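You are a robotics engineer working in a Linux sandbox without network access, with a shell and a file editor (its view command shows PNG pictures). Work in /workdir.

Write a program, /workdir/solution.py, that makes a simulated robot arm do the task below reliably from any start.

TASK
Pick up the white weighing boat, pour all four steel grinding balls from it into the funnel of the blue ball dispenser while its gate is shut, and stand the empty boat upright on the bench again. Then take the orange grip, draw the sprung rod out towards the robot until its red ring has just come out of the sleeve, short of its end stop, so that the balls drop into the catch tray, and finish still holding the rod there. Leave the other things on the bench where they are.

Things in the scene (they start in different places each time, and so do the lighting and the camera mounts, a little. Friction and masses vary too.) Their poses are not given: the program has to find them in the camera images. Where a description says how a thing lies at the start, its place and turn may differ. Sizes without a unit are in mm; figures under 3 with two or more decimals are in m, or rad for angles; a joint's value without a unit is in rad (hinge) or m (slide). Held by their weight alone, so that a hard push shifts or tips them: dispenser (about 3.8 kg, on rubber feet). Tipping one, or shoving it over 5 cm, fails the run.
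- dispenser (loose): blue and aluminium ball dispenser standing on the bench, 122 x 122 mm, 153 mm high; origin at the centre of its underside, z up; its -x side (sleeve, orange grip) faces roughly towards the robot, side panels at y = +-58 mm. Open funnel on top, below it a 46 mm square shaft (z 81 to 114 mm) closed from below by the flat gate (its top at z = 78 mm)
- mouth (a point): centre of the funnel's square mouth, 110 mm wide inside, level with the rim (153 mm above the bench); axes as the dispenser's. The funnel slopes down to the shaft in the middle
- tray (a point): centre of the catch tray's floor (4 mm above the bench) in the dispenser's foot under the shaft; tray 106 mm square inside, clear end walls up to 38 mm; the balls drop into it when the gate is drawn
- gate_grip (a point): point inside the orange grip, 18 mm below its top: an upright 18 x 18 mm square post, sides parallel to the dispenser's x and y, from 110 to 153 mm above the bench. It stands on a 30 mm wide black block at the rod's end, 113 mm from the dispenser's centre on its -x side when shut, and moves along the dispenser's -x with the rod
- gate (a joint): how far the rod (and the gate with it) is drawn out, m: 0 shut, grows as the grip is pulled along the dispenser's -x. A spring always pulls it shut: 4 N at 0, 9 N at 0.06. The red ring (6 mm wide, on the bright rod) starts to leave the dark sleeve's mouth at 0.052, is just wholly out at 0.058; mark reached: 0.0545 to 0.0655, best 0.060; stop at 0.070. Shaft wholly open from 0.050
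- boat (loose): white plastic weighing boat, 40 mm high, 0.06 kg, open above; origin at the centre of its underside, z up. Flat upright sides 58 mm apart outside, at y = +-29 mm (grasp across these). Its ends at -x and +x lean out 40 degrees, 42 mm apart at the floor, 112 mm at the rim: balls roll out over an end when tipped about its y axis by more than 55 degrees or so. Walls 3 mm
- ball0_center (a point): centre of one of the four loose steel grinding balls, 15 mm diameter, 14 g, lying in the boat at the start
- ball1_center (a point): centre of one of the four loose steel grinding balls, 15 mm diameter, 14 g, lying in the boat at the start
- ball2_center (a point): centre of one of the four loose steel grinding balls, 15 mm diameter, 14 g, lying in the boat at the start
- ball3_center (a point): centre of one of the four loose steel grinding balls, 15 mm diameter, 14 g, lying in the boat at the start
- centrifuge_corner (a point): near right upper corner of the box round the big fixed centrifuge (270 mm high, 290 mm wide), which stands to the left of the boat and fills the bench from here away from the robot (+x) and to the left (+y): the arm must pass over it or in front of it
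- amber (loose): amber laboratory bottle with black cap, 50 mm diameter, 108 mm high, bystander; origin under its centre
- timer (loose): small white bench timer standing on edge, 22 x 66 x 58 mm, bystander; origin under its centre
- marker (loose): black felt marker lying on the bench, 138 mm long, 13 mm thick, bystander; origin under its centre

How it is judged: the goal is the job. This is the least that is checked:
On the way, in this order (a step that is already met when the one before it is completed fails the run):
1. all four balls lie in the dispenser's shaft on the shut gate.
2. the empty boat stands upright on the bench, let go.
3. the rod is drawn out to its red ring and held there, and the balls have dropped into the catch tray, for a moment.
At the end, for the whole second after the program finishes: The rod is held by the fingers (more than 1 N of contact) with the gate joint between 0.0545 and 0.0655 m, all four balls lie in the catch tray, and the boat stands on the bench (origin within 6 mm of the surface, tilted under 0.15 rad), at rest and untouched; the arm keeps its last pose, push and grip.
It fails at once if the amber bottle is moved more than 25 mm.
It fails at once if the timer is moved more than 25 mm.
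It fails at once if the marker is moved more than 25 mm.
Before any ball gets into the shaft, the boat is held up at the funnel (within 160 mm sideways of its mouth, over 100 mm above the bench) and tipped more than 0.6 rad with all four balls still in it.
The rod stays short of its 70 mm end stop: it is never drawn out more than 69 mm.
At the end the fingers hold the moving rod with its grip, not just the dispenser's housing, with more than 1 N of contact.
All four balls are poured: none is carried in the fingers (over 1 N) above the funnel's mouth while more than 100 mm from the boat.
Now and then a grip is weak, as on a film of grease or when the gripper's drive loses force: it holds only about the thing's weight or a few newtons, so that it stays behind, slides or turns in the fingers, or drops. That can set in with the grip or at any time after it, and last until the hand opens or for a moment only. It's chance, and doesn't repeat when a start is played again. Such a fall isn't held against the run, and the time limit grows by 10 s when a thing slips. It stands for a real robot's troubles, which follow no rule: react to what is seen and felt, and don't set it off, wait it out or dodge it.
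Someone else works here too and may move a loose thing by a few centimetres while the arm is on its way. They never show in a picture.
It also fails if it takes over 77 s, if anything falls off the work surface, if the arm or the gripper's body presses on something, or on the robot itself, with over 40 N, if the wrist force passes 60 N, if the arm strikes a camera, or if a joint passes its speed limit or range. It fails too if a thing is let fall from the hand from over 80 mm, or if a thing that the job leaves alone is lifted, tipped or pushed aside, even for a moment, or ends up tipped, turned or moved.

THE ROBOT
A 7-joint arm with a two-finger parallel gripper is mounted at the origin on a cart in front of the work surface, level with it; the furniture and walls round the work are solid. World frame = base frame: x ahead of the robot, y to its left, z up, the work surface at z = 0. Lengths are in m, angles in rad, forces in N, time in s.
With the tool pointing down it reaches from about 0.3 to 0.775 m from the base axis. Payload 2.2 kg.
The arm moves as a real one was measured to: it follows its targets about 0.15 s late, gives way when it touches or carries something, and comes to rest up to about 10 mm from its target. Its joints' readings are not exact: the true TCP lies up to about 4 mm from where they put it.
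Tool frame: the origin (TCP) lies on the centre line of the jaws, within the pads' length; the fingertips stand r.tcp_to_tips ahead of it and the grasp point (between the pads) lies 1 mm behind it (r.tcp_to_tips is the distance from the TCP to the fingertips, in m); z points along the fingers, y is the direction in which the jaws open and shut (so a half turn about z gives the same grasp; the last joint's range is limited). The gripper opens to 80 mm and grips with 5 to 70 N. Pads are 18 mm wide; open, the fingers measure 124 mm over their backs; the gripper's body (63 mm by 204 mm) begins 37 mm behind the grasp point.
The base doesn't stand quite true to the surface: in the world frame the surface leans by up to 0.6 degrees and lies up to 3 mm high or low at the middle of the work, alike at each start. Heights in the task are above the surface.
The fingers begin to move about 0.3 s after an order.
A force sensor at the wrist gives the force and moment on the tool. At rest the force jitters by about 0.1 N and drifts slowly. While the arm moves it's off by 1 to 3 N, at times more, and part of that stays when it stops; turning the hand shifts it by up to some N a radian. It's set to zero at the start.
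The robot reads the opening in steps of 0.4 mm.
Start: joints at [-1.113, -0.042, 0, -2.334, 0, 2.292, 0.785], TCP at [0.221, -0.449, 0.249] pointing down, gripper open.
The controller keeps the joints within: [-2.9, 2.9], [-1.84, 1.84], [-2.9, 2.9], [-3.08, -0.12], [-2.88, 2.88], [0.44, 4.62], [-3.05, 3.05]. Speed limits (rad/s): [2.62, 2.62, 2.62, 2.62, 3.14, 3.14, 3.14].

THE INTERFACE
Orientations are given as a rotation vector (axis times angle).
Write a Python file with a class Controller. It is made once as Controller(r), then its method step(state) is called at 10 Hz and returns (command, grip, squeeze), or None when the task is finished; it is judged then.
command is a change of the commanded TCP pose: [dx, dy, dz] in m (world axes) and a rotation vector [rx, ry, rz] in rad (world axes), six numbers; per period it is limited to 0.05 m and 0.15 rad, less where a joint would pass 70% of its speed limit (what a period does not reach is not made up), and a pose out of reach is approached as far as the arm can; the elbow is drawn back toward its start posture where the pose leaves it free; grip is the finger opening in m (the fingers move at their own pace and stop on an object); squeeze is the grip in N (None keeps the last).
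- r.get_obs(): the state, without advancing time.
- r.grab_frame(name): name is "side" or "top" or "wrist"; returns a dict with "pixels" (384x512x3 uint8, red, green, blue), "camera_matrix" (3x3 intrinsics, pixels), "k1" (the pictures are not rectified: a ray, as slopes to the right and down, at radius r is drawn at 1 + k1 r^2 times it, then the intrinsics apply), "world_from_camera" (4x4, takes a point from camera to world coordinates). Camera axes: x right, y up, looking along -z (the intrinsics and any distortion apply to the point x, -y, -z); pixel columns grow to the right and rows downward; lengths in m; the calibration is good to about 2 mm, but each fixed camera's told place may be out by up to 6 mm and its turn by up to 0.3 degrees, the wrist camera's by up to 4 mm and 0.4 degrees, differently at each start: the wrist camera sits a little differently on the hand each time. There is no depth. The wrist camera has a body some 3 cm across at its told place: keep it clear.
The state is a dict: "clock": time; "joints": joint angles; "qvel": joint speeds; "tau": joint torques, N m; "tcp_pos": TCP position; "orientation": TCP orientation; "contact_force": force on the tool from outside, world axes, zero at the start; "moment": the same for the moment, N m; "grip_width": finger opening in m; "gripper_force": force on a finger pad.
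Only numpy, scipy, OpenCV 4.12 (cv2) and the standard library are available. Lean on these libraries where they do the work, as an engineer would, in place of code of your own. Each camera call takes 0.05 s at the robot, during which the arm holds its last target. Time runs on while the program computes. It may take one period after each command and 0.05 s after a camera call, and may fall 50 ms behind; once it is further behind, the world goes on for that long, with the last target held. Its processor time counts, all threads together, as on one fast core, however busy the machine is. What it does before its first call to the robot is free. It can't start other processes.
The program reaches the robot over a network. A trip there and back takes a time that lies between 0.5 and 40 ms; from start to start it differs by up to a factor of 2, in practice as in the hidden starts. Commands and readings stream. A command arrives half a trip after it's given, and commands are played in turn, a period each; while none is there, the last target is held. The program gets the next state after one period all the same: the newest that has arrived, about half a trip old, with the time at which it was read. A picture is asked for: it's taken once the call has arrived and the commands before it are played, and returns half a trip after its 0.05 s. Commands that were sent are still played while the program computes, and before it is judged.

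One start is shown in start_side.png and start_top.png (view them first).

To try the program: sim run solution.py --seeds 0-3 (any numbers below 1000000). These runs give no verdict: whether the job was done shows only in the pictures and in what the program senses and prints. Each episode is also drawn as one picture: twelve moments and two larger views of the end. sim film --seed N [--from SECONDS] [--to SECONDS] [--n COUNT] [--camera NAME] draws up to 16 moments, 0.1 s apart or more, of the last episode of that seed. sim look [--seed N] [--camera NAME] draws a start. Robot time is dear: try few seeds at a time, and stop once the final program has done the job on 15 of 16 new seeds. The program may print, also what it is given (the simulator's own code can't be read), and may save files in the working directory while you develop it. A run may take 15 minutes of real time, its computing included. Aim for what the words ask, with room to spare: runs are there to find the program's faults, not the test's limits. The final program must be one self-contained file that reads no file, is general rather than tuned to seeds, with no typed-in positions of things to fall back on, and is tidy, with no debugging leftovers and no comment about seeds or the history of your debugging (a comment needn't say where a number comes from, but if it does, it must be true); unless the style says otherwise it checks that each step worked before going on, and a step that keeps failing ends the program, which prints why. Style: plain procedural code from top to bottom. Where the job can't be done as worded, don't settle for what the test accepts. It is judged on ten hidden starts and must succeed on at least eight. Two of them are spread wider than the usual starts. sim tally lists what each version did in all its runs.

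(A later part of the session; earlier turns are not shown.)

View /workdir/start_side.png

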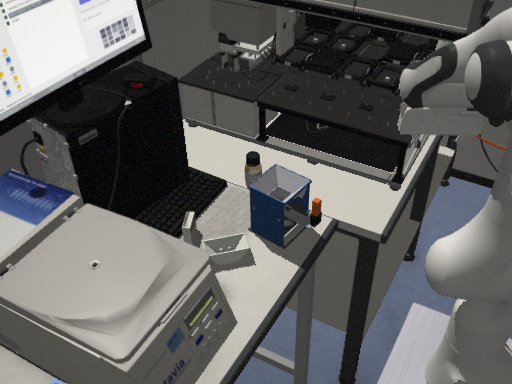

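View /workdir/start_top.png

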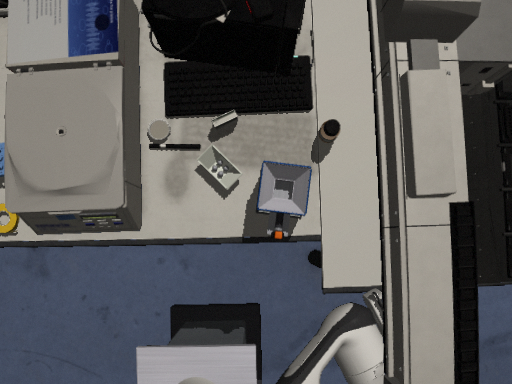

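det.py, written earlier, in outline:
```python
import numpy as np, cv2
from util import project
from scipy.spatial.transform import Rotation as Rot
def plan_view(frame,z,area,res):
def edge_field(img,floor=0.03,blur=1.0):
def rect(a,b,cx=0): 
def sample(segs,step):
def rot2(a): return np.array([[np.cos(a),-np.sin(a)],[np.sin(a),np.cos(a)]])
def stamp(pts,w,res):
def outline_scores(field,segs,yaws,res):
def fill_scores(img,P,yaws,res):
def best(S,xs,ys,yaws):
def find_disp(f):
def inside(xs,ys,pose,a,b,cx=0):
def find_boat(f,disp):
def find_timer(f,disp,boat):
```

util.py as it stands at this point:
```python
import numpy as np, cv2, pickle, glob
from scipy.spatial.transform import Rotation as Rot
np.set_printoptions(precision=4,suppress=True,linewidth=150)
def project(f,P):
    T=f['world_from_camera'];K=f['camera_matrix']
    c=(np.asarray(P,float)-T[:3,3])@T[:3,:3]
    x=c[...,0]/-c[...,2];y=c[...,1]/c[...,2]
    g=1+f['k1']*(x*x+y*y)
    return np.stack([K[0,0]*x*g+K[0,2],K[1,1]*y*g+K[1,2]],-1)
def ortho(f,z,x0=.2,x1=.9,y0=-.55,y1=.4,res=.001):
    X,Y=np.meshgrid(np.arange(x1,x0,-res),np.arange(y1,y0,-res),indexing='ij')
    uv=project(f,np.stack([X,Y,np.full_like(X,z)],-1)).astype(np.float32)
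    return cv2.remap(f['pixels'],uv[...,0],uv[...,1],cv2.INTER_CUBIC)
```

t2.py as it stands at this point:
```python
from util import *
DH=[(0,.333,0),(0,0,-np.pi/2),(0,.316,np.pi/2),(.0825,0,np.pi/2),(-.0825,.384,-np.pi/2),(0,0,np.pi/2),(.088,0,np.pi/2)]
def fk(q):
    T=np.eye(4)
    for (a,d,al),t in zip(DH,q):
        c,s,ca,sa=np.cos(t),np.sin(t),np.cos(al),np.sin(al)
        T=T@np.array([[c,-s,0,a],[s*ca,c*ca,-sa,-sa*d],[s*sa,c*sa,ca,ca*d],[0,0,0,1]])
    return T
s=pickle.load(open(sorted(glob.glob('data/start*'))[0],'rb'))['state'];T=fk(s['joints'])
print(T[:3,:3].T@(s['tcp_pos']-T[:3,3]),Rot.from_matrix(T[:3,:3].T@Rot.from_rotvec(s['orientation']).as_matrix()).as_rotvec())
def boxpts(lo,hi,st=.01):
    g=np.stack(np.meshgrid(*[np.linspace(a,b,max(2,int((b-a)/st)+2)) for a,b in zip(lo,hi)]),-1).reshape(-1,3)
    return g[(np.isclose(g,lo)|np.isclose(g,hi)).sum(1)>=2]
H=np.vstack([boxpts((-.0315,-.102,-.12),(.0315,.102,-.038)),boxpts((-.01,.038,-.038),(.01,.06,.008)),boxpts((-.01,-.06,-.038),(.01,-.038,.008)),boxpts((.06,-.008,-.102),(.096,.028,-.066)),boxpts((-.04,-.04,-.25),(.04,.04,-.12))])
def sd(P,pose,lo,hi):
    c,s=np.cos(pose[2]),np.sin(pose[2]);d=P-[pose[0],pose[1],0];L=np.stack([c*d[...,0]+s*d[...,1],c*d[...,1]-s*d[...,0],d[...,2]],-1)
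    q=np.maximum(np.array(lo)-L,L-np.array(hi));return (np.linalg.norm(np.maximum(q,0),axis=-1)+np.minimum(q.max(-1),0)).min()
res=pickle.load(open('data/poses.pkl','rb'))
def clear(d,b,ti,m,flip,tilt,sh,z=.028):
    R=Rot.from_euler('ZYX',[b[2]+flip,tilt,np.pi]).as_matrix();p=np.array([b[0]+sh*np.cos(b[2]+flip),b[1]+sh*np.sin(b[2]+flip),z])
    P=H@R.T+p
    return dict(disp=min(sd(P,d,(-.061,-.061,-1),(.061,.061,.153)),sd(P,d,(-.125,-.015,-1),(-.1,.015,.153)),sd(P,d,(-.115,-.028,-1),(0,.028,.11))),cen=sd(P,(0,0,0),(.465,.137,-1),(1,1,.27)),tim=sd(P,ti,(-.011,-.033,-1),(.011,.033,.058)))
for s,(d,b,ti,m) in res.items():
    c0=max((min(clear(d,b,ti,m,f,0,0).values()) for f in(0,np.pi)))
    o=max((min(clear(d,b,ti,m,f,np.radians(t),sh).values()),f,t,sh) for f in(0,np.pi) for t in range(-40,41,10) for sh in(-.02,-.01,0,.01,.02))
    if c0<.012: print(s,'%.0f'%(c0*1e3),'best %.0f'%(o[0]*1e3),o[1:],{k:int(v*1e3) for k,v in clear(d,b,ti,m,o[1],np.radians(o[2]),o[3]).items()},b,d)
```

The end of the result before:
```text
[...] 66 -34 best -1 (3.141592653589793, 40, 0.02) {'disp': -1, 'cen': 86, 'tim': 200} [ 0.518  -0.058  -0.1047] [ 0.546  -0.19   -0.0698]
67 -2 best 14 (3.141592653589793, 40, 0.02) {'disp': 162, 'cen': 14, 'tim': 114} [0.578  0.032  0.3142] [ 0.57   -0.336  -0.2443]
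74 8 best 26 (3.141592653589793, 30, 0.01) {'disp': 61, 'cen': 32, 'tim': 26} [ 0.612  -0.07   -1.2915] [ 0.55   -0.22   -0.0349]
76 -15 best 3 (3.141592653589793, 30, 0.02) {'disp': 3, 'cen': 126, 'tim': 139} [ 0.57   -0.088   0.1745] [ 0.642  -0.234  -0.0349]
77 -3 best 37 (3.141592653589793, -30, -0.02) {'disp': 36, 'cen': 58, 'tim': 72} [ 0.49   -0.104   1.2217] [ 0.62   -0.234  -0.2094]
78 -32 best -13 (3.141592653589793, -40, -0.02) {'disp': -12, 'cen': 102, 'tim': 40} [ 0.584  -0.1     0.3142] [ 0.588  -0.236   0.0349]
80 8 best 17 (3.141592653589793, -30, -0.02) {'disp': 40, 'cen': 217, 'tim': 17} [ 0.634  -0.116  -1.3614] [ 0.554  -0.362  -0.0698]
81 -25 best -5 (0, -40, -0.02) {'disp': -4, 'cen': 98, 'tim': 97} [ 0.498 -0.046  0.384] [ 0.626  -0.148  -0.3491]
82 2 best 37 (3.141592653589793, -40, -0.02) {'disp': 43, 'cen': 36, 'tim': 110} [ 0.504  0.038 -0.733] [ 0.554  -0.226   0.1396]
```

```bash
cd /workdir; cat > t3.py <<'E'
exec(open('t2.py').read().split('for s,(d,b,ti,m) in res')[0])
def hand(w): return np.vstack([boxpts((-.0315,-.102,-.12),(.0315,.102,-.038),.015),boxpts((-.01,w/2,-.038),(.01,w/2+.022,.008),.015),boxpts((-.01,-w/2-.022,-.038),(.01,-w/2,.008),.015),boxpts((.06,-.008,-.102),(.096,.028,-.066),.04),boxpts((-.04,-.04,-.25),(.04,.04,-.12),.04)])
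def cl(P,d,ti): return min(sd(P,d,(-.061,-.061,-1),(.061,.061,.153)),sd(P,d,(-.125,-.015,-1),(-.1,.015,.153)),sd(P,d,(-.115,-.028,-1),(0,.028,.11)),sd(P,(0,0,0),(.465,.137,-1),(1,1,.27)),sd(P,ti,(-.011,-.033,-1),(.011,.033,.058))+.006)
def at(H,b,x,y,yaw,tilt,z=.028):
    R=Rot.from_euler('ZYX',[b[2]+yaw,np.radians(tilt),np.pi]).as_matrix();c,s=np.cos(b[2]),np.sin(b[2])
    return H@R.T+[b[0]+c*x-s*y,b[1]+s*x+c*y,z]
H1,H2,H3=hand(.076),hand(.03),hand(.03)
BO=boxpts((-.056,-.029,0),(.056,.029,.04))
def direct(b,d,ti,ts): return max(cl(at(H1,b,sh*np.cos(f),0,f,t),d,ti) for f in(0,np.pi) for t in ts for sh in(0,.01,))
n=0
for s,(d,b,ti,m) in res.items():
    if direct(b,d,ti,(0,15,30))>.012: continue
    n+=1
    p0=max(cl(at(H2,b,x,y,f,t),d,ti) for f in(0,np.pi) for x in(-.025,0,.025) for y in(-.0275,.0275) for t in(-30,0,30))
    p1=max(cl(at(H2,b,x,y,f+np.radians(a),t),d,ti) for f in(0,np.pi) for x in(-.025,0,.025) for y in(-.0275,.0275) for t in(-30,0,30) for a in(-30,-15,0,15,30))
    p2=max(cl(at(H2,b,x,y,f+np.radians(a),0),d,ti) for f in(0,np.pi) for x in(-.025,0,.025) for y in(-.0275,.0275) for a in(-45,-30,-15,0,15,30,45))
    ins=max(cl(at(H3,b,0,0,np.radians(a),0),d,ti) for a in (90,-90))
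    o=[]
    for sg in(-1,1):
      for dy in np.arange(.01,.121,.01)*sg:
        b2=b+[-np.sin(b[2])*dy,np.cos(b[2])*dy,0];P=at(BO*[1,-1,-1],b2,0,0,0,0,0)
        if sd(P,m,(-.069,-.007,-1),(.069,.007,1))<.008 or cl(P,d,ti)<.008 or b2[0]<.465:break
        o.append((round(min(direct(b2,d,ti,(0,15,30)),.02)*1e3),-abs(dy),dy))
    print(s,'pinch %.0f yawed %.0f vert-yawed %.0f | inside %.0f'%(p0*1e3,p1*1e3,p2*1e3,ins*1e3),max(o) if o else None)
print(n)
E
python t3.py
```

```text
[-0.     -0.      0.2112] [ 0.     -0.     -0.7854]
1 pinch 19 yawed 42 vert-yawed 43 | inside 29 (20, np.float64(-0.04), np.float64(0.04))
8 pinch 4 yawed 17 vert-yawed 42 | inside 25 (20, np.float64(-0.05), np.float64(0.05))
16 pinch 23 yawed 28 vert-yawed 23 | inside 44 (20, np.float64(-0.03), np.float64(-0.03))
18 pinch 14 yawed 24 vert-yawed 24 | inside 11 (15, np.float64(-0.04), np.float64(0.04))
19 pinch -3 yawed 39 vert-yawed 27 | inside 14 (20, np.float64(-0.06999999999999999), np.float64(0.06999999999999999))
21 pinch 11 yawed 36 vert-yawed 39 | inside 41 (20, np.float64(-0.04), np.float64(0.04))
22 pinch 27 yawed 29 vert-yawed 29 | inside -6 (20, np.float64(-0.03), np.float64(0.03))
23 pinch 13 yawed 27 vert-yawed 51 | inside 29 (20, np.float64(-0.04), np.float64(0.04))
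27 pinch 18 yawed 39 vert-yawed 51 | inside 5 (16, np.float64(-0.03), np.float64(-0.03))
28 pinch -3 yawed 16 vert-yawed 38 | inside 24 (-25, np.float64(-0.01), np.float64(-0.01))
36 pinch -6 yawed 9 vert-yawed 17 | inside 16 (20, np.float64(-0.06999999999999999), np.float64(0.06999999999999999))
37 pinch 6 yawed 13 vert-yawed 27 | inside 37 (7, np.float64(-0.02), np.float64(-0.02))
41 pinch 30 yawed 37 vert-yawed 45 | inside 56 (20, np.float64(-0.02), np.float64(-0.02))
44 pinch 32 yawed 69 vert-yawed 67 | inside 40 (20, np.float64(-0.02), np.float64(0.02))
47 pinch 15 yawed 29 vert-yawed 17 | inside 17 (12, np.float64(-0.04), np.float64(0.04))
51 pinch 14 yawed 34 vert-yawed 48 | inside 19 (20, np.float64(-0.04), np.float64(0.04))
58 pinch 18 yawed 22 vert-yawed 31 | inside 23 (5, np.float64(-0.02), np.float64(0.02))
60 pinch 17 yawed 18 vert-yawed 36 | inside 20 (12, np.float64(-0.03), np.float64(0.03))
64 pinch 27 yawed 37 vert-yawed 38 | inside 27 (20, np.float64(-0.03), np.float64(0.03))
66 pinch -5 yawed 31 vert-yawed 37 | inside 27 (20, np.float64(-0.060000000000000005), np.float64(0.060000000000000005))
67 pinch 39 yawed 64 vert-yawed 47 | inside 44 (20, np.float64(-0.02), np.float64(-0.02))
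76 pinch 18 yawed 43 vert-yawed 40 | inside 43 (20, np.float64(-0.04), np.float64(0.04))
78 pinch 8 yawed 29 vert-yawed 38 | inside 25 (20, np.float64(-0.05), np.float64(0.05))
81 pinch -1 yawed 43 vert-yawed 29 | inside 13 (20, np.float64(-0.08), np.float64(0.08))
24
```

```bash
cd /workdir; cat > probe1.py <<'E'
import sys; sys.path.insert(0,'/workdir')
import numpy as np, pickle, time
from scipy.spatial.transform import Rotation as Rot
import det
def down(y,t=0): return Rot.from_euler('ZYX',[y,t,np.pi])
class Controller:
    def __init__(s,r):
        s.r=r;s.log=[];s.fr=[];s.g=s.run()
    def step(s,st):
        s.st=st;o=next(s.g,None);s.log.append((st,o,s.p.copy(),s.R.as_rotvec()))
        if o is None: pickle.dump((s.log,s.fr),open('/workdir/data/p1_%.3f_%.3f.pkl'%tuple(s.b[:2]),'wb'))
        return o
    def mv(s,p,R,v=.3,w=1.2,hold=6):
        p0,R0=s.p,s.R;p=np.array(p);rv=(R*R0.inv()).as_rotvec()
        n=int(max(np.linalg.norm(p-p0)/v,np.linalg.norm(rv)/w)*15.7)+4
        for u in np.diff(.5-.5*np.cos(np.linspace(0,np.pi,n+1))):
            s.p=s.p+u*(p-p0);s.R=Rot.from_rotvec(u*rv)*s.R
            yield np.r_[u*(p-p0),u*rv],s.w,20
        for i in range(hold): yield np.zeros(6),s.w,20
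    def snap(s,tag,cams=('wrist',)):
        for c in cams: s.fr.append((tag,c,s.r.grab_frame(c),s.r.get_obs()))
    def run(s):
        s.p=s.st['tcp_pos'].copy();s.R=Rot.from_rotvec(s.st['orientation']);s.w=.08
        s.snap('start',('top','wrist'));f=s.fr[0][2]
        d=det.find_disp(f)[0];b=s.b=det.find_boat(f,d)[0];print(d,b,s.r.get_obs()['clock'])
        yield from s.mv([.38,-.15,.28],down(-.4),hold=0)
        s.snap('front',('top',))
        yield from s.mv([b[0],b[1],.25],down(b[2]));s.snap('b25',('wrist','top','side'))
        yield from s.mv([b[0],b[1],.17],down(b[2]));s.snap('b17')
        yield from s.mv([b[0],b[1],.125],down(b[2]));s.snap('b12',('wrist','top'))
        yield from s.mv([b[0],b[1],.26],down(b[2]),hold=0)
        a=np.array([np.cos(d[2]),np.sin(d[2]),0]);c=np.array([d[0],d[1],0])
        yield from s.mv(c+[0,0,.26]-a*.03,down(d[2]+np.pi/2));s.snap('d26',('wrist','top'))
        s.w=.04
        yield from s.mv(c+[0,0,.22]-a*.09,down(d[2]+np.pi/2));s.snap('d22')
        yield from s.mv(c+[0,0,.18]-a*.113,down(d[2]+np.pi/2));s.snap('d18',('wrist','top','side'))
E
sim run probe1.py --seeds 0; sim run probe1.py --seeds 20;sim run probe1.py --seeds 64; ls data pics | tail -30
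```

```text
seed 0: ran (17.66 s, 0.58 s of it while the program computed)
  peaks (forces smoothed over 0.04 s; joint_speed as a share of its limit): {'wrist_N': 1.01, 'joint_speed': 0.38}
  printed:
    [ 0.608  -0.206   0.0698] [ 0.686  -0.026  -0.5934] 0.6917
seed 0 drawn, picture: /workdir/pics/film_3_0.png
1 run
seed 20: ran (16.18 s, 0.62 s of it while the program computed)
  peaks (forces smoothed over 0.04 s; joint_speed as a share of its limit): {'wrist_N': 1.05, 'joint_speed': 0.36}; upsets: ['dispenser was moved 26 mm at 5.2 s']
  printed:
    [ 0.618 -0.208 -0.384] [ 0.494  -0.08   -0.6632] 0.7333
seed 20 drawn, picture: /workdir/pics/film_4_20.png
1 run
seed 64: ran (15.76 s, 0.58 s of it while the program computed)
  peaks (forces smoothed over 0.04 s; joint_speed as a share of its limit): {'wrist_N': 1.1, 'joint_speed': 0.36}; upsets: ['dispenser was moved 25 mm at 4.3 s']
  printed:
    [ 0.672 -0.21   0.   ] [ 0.616  -0.06    0.4538] 0.6917
seed 64 drawn, picture: /workdir/pics/film_5_64.png
1 run
data:
p1_0.494_-0.080.pkl
p1_0.616_-0.060.pkl
p1_0.686_-0.026.pkl
poses.pkl
start_1799217478744966214.pkl
start_1799217478764558338.pkl
tops.pkl

pics:
film_3_0.png
film_4_20.png
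film_5_64.png
look_1.png
look_10.png
look_11.png
look_12.png
look_13.png
look_14.png
look_2.png
look_3.png
look_4.png
look_5.png
look_6.png
look_7.png
look_8.png
look_9.png
```

```bash
cd /workdir; python -c "
from util import *
rows=[];r2=[]
for p in sorted(glob.glob('data/p1*')):
    log,fr=pickle.load(open(p,'rb'))
    W=[f['pixels'][...,::-1] for t,c,f,s in fr if c=='wrist']
    rows+= [np.hstack(W[1:4]),np.hstack(W[4:7])]
    r2.append(np.hstack([f['pixels'][20:300,100:420,::-1] for t,c,f,s in fr if c!='wrist' and t!='start'][:6]))
cv2.imwrite('m.png',np.vstack(rows[:4]));cv2.imwrite('m1.png',np.vstack(rows[4:]));cv2.imwrite('m2.png',np.vstack(r2))
for st,o,p,rv in log[::2]:
    print('%.2f'%st['clock'],p,(st['tcp_pos']-p)*1e3,np.degrees((Rot.from_rotvec(st['orientation'])*Rot.from_rotvec(rv).inv()).as_rotvec()).round(1),st['contact_force'].round(1),'%.4f'%st['grip_width'])
"
```

View /workdir/m.png

View /workdir/m2.png

```text
0.00 [ 0.2214 -0.4458  0.2485] [-0.8909 -1.6612 -0.1769] [ 0.   0.  -0.2] [0. 0. 0.] 0.0805
0.89 [ 0.2284 -0.4327  0.2499] [ -7.8539 -14.6785  -1.5996] [ 0.  0. -2.] [-0.1 -0.4  0.1] 0.0805
1.09 [ 0.2418 -0.4078  0.2526] [-15.3413 -33.9799  -6.4842] [ 0.3  0.2 -4.5] [-0.6 -0.4 -0.1] 0.0801
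1.29 [ 0.2604 -0.3731  0.2562] [-18.516  -49.1719 -10.5067] [ 0.4  0.4 -6.6] [-1.4 -1.  -0.3] 0.0801
1.49 [ 0.2825 -0.3318  0.2606] [-21.649  -58.6569 -10.5973] [ 0.1  0.6 -8.2] [0.1 0.6 0.2] 0.0801
1.69 [ 0.3062 -0.2876  0.2653] [-23.3622 -62.5002 -10.6958] [-0.3  0.8 -9. ] [-0.5 -0.6 -0.9] 0.0801
1.89 [ 0.3294 -0.2444  0.2699] [-22.7437 -60.8405 -10.2334] [-0.5  0.7 -9. ] [0.9 0.2 0.4] 0.0801
2.09 [ 0.35  -0.206  0.274] [-20.183  -54.3137  -9.0976] [-0.7  0.5 -8.3] [-0.7  0.4 -0.1] 0.0801
2.29 [ 0.3661 -0.1758  0.2772] [-15.7216 -43.7882  -7.5859] [-0.8  0.4 -6.9] [-0.1  1.1  0.5] 0.0801
2.49 [ 0.3765 -0.1566  0.2793] [ -9.4858 -30.314   -6.0932] [-1.   0.2 -4.9] [-2.4  0.3 -0.6] 0.0801
2.69 [ 0.38 -0.15  0.28] [ -2.6527 -14.8245  -5.4602] [-1.1  0.  -2.6] [-1.7  0.4 -0.3] 0.0801
2.95 [ 0.3868 -0.1472  0.2793] [-4.5783 -6.0339 -4.5272] [-1.1 -0.  -0.6] [-1.3  0.2 -0. ] 0.0801
3.15 [ 0.4066 -0.1392  0.2774] [-22.7295 -12.54    -1.3785] [-1.1 -0.2  0.4] [-1.6 -0.6 -0.8] 0.0801
3.35 [ 0.4376 -0.1267  0.2744] [-43.4499 -16.8689   5.5898] [-1.1 -0.7  2.1] [-2.6 -1.5  0.4] 0.0801
3.55 [ 0.4771 -0.1107  0.2705] [-58.5463 -18.7745   9.1778] [-0.4 -0.8  2.7] [-1.4 -1.5 -1. ] 0.0801
3.75 [ 0.5216 -0.0926  0.2661] [-66.8702 -19.7879  10.2577] [ 0.3 -0.6  3. ] [-1.7 -0.3 -0.3] 0.0801
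3.95 [ 0.567  -0.0742  0.2617] [-69.371  -20.6252  10.5025] [ 0.4 -0.7  3.2] [-1.5  0.7 -0.7] 0.0801
4.15 [ 0.6095 -0.057   0.2575] [-65.1536 -19.7171   9.5997] [ 0.4 -1.3  3.1] [-1.  -1.7 -0.5] 0.0801
4.35 [ 0.6452 -0.0426  0.254 ] [-55.1551 -15.7681   7.3515] [ 0.6 -2.1  2.9] [-0.9 -1.  -1.1] 0.0801
4.55 [ 0.6708 -0.0321  0.2515] [-42.8796 -10.9389   5.5173] [ 0.9 -2.   2.3] [ 0.2  1.5 -1. ] 0.0801
4.75 [ 0.6843 -0.0267  0.2502] [-27.1248  -5.8922   3.0319] [ 1.1 -1.7  1.6] [-1.4 -1.1  0.9] 0.0801
4.95 [ 0.686 -0.026  0.25 ] [-10.3126  -0.222    0.2262] [ 1.2 -1.4  0.9] [-0.4  0.4 -0. ] 0.0801
5.15 [ 0.686 -0.026  0.25 ] [-3.522   0.2444 -0.8644] [ 0.9 -1.1  0.7] [-1.8 -0.2 -0.7] 0.0801
5.35 [ 0.686 -0.026  0.25 ] [-2.8925 -1.1568 -0.2815] [ 0.4 -0.9  0.6] [-1.1  0.3  0.5] 0.0801
5.55 [ 0.686 -0.026  0.247] [-2.7345 -1.701   2.4775] [ 0.  -0.9  0.6] [-1.2 -0.1  0.5] 0.0801
5.92 [ 0.686  -0.026   0.2253] [-2.5929 -2.46   23.4382] [-0.4 -0.8  0.6] [-0.8 -0.1  0.7] 0.0801
6.12 [ 0.686  -0.026   0.1947] [-4.9028 -2.8132 40.5752] [-0.5  0.3  0.6] [-1.6  0.4  0.9] 0.0801
6.32 [ 0.686 -0.026  0.173] [-6.4831 -2.4776 30.2225] [-0.5  1.4  0.7] [-2.6 -1.1  0.8] 0.0801
6.52 [ 0.686 -0.026  0.17 ] [-5.6517 -2.5957  5.657 ] [-0.4  1.5  0.6] [-2.6 -1.  -1.4] 0.0801
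6.72 [ 0.686 -0.026  0.17 ] [-4.4478 -2.5313 -0.9851] [-0.4  1.3  0.5] [-1.2 -0.3  0.8] 0.0801
6.92 [ 0.686 -0.026  0.17 ] [-4.0374 -2.2746 -1.072 ] [-0.4  1.2  0.3] [-1.5  0.  -0. ] 0.0801
7.12 [ 0.686 -0.026  0.167] [-3.9889 -2.3064  1.7407] [-0.5  1.2  0.2] [-1.3  0.1  0.1] 0.0801
7.38 [ 0.686  -0.026   0.1475] [-4.0321 -2.2825 20.9601] [-0.5  1.2  0. ] [-0.7  0.1  0.1] 0.0801
7.58 [ 0.686 -0.026  0.128] [-6.0382 -2.135  30.068 ] [-0.5  1.3 -0.1] [-0.8  0.4 -0.2] 0.0801
7.78 [ 0.686 -0.026  0.125] [-6.8128 -2.0811  7.8823] [-0.5  1.4 -0.1] [-1.4  0.3 -0.6] 0.0801
7.97 [ 0.686 -0.026  0.125] [-6.0004 -2.266  -1.5414] [-0.5  1.3 -0.2] [-1.8 -0.2 -0.1] 0.0801
8.18 [ 0.686 -0.026  0.125] [-5.1138 -2.0084 -0.8216] [-0.5  1.1 -0.3] [-1.1  0.2  0.1] 0.0801
8.38 [ 0.686  -0.026   0.1277] [-5.1296 -2.0187 -3.635 ] [-0.5  1.1 -0.4] [-1.1 -0.  -0.4] 0.0801
8.70 [ 0.686  -0.026   0.1483] [ -4.5244  -2.0103 -23.6447] [-0.5  1.  -0.5] [-1.3 -0.3 -0.2] 0.0801
8.90 [ 0.686  -0.026   0.1829] [  1.5396  -2.3843 -47.3335] [-0.5 -0.1 -0.5] [-1.2 -0.9 -1.4] 0.0801
9.10 [ 0.686  -0.026   0.2205] [  5.6072  -2.8056 -52.2709] [-0.6 -1.1 -0.6] [-2.  -0.5 -0.3] 0.0801
9.30 [ 0.686  -0.026   0.2493] [  4.5955  -2.8093 -39.2993] [-0.7 -1.2 -0.6] [-1.4 -0.6 -0.5] 0.0801
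9.50 [ 0.686 -0.026  0.26 ] [  2.7498  -2.7892 -17.5314] [-0.8 -1.1 -0.6] [-2.   0.   0.9] 0.0801
9.70 [ 0.685  -0.0276  0.26  ] [ 2.7862 -1.121  -2.7401] [-0.7 -1.  -1.8] [-1.1 -0.   0.7] 0.0801
9.90 [ 0.6821 -0.0325  0.26  ] [ 4.9721  2.8735 -2.3906] [-0.8 -0.8 -4.7] [-1.7  0.4 -0.4] 0.0801
10.10 [ 0.6774 -0.0405  0.26  ] [ 9.204   7.2163 -2.5817] [-0.9 -0.7 -7.9] [-0.8  0.  -0. ] 0.0801
10.30 [ 0.6711 -0.0512  0.26  ] [13.9123 11.5221 -4.0223] [ -1.   -0.5 -10.9] [-1.2 -0.3  0.4] 0.0801
10.50 [ 0.6633 -0.0642  0.26  ] [16.2554 12.8716 -4.428 ] [ -1.1  -0.2 -13.7] [-1.2 -0.6  1. ] 0.0801
10.70 [ 0.6545 -0.0792  0.26  ] [16.7187 14.0956 -3.6045] [ -1.1   0.2 -16. ] [-0.4 -1.3  1.5] 0.0801
10.90 [ 0.6448 -0.0956  0.26  ] [16.5183 16.157  -3.3301] [ -0.9   0.8 -17.7] [-1.1 -1.5 -0.1] 0.0801
11.10 [ 0.6346 -0.1127  0.26  ] [15.92   17.276  -3.0089] [ -0.7   1.3 -18.9] [-2.3 -2.5 -0.6] 0.0801
11.30 [ 0.6244 -0.13    0.26  ] [15.8134 17.719  -2.8239] [ -0.5   1.5 -19.3] [-3.5 -2.7  0.9] 0.0801
11.50 [ 0.6144 -0.1468  0.26  ] [15.4355 17.3728 -2.873 ] [ -0.3   1.5 -19.1] [-2.8 -2.4 -2.8] 0.0801
11.70 [ 0.6051 -0.1626  0.26  ] [14.5093 16.2483 -2.7837] [ -0.2   1.5 -18.2] [-3.4 -3.6  0.7] 0.0801
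11.90 [ 0.5967 -0.1767  0.26  ] [13.0947 14.4436 -2.7207] [ -0.1   1.5 -16.7] [-2.  -3.7 -0. ] 0.0801
12.10 [ 0.5896 -0.1886  0.26  ] [11.3187 12.0389 -2.6968] [  0.    1.5 -14.6] [-2.5 -3.4 -0.8] 0.0801
12.30 [ 0.5841 -0.198   0.26  ] [ 9.2295  9.1017 -2.6769] [  0.1   1.5 -11.9] [-2.7 -3.3 -0.4] 0.0801
12.50 [ 0.5803 -0.2044  0.26  ] [ 6.9478  5.8517 -2.6649] [ 0.1  1.5 -8.9] [-2.3 -2.9 -0.1] 0.0801
12.70 [ 0.5783 -0.2077  0.26  ] [ 4.5997  2.518  -2.6409] [ 0.1  1.5 -5.6] [-2.1 -5.   0. ] 0.0801
12.90 [ 0.5781 -0.2081  0.26  ] [ 2.4887 -0.4094 -2.6171] [ 0.1  1.5 -2.4] [-1.9 -4.  -0.1] 0.0801
13.10 [ 0.5781 -0.2081  0.26  ] [ 1.9411 -0.7838 -2.6336] [ 0.2  1.5 -1. ] [-1.6 -4.  -0.2] 0.0801
13.30 [ 0.5781 -0.2081  0.26  ] [ 1.908  -0.7801 -2.6581] [ 0.2  1.5 -0.7] [-1.6 -4.3 -0.4] 0.0801
13.50 [ 0.5751 -0.2083  0.258 ] [ 4.7662 -0.8812 -0.6888] [ 0.1  1.5 -0.7] [-1.8 -4.  -0. ] 0.0801
13.82 [ 0.5548 -0.2097  0.2445] [23.8124 -0.2491 11.9043] [ 0.1  1.5 -0.7] [-1.5 -4.5  0.4] 0.0801
14.02 [ 0.5295 -0.2115  0.2275] [36.323  -0.6866 17.4502] [ 0.1  2.  -0.6] [-2.2 -4.2  1.2] 0.0745
14.22 [ 0.5182 -0.2123  0.22  ] [22.9069 -2.2957  5.9811] [ 0.2  2.4 -0.6] [-1.2 -4.5 -0.6] 0.0552
14.42 [ 0.5182 -0.2123  0.22  ] [ 4.3352 -2.2775 -4.0608] [ 0.   2.2 -0.5] [-2.  -4.2 -0.5] 0.0404
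14.62 [ 0.5182 -0.2123  0.22  ] [ 1.0474 -1.3496 -2.6033] [-0.1  1.7 -0.5] [-1.7 -4.2  0.3] 0.0401
14.82 [ 0.5182 -0.2123  0.22  ] [ 1.0726 -1.2444 -2.2688] [-0.1  1.6 -0.5] [-1.8 -4.1  0. ] 0.0401
15.08 [ 0.5125 -0.2127  0.21  ] [ 6.6406 -1.0403  7.5529] [-0.1  1.6 -0.5] [-1.9 -3.8  0.2] 0.0401
15.28 [ 0.501  -0.2135  0.19  ] [14.5644 -0.3167 22.5965] [-0.   1.7 -0.5] [-1.2 -3.7  0.6] 0.0401
15.48 [ 0.4953 -0.2139  0.18  ] [ 7.5653  0.1273 14.979 ] [ 0.   1.9 -0.5] [-2.2 -4.2  0.8] 0.0401
15.68 [ 0.4953 -0.2139  0.18  ] [-2.279   0.3467  1.2979] [-0.   1.7 -0.5] [-1.4 -4.2 -0.8] 0.0401
15.88 [ 0.4953 -0.2139  0.18  ] [-2.3565  0.1667  0.179 ] [-0.1  1.4 -0.5] [-1.4 -4.1  0. ] 0.0401
16.08 [ 0.4953 -0.2139  0.18  ] [-2.1885  0.1362  0.2529] [-0.1  1.4 -0.5] [-1.7 -4.3  0. ] 0.0401
```

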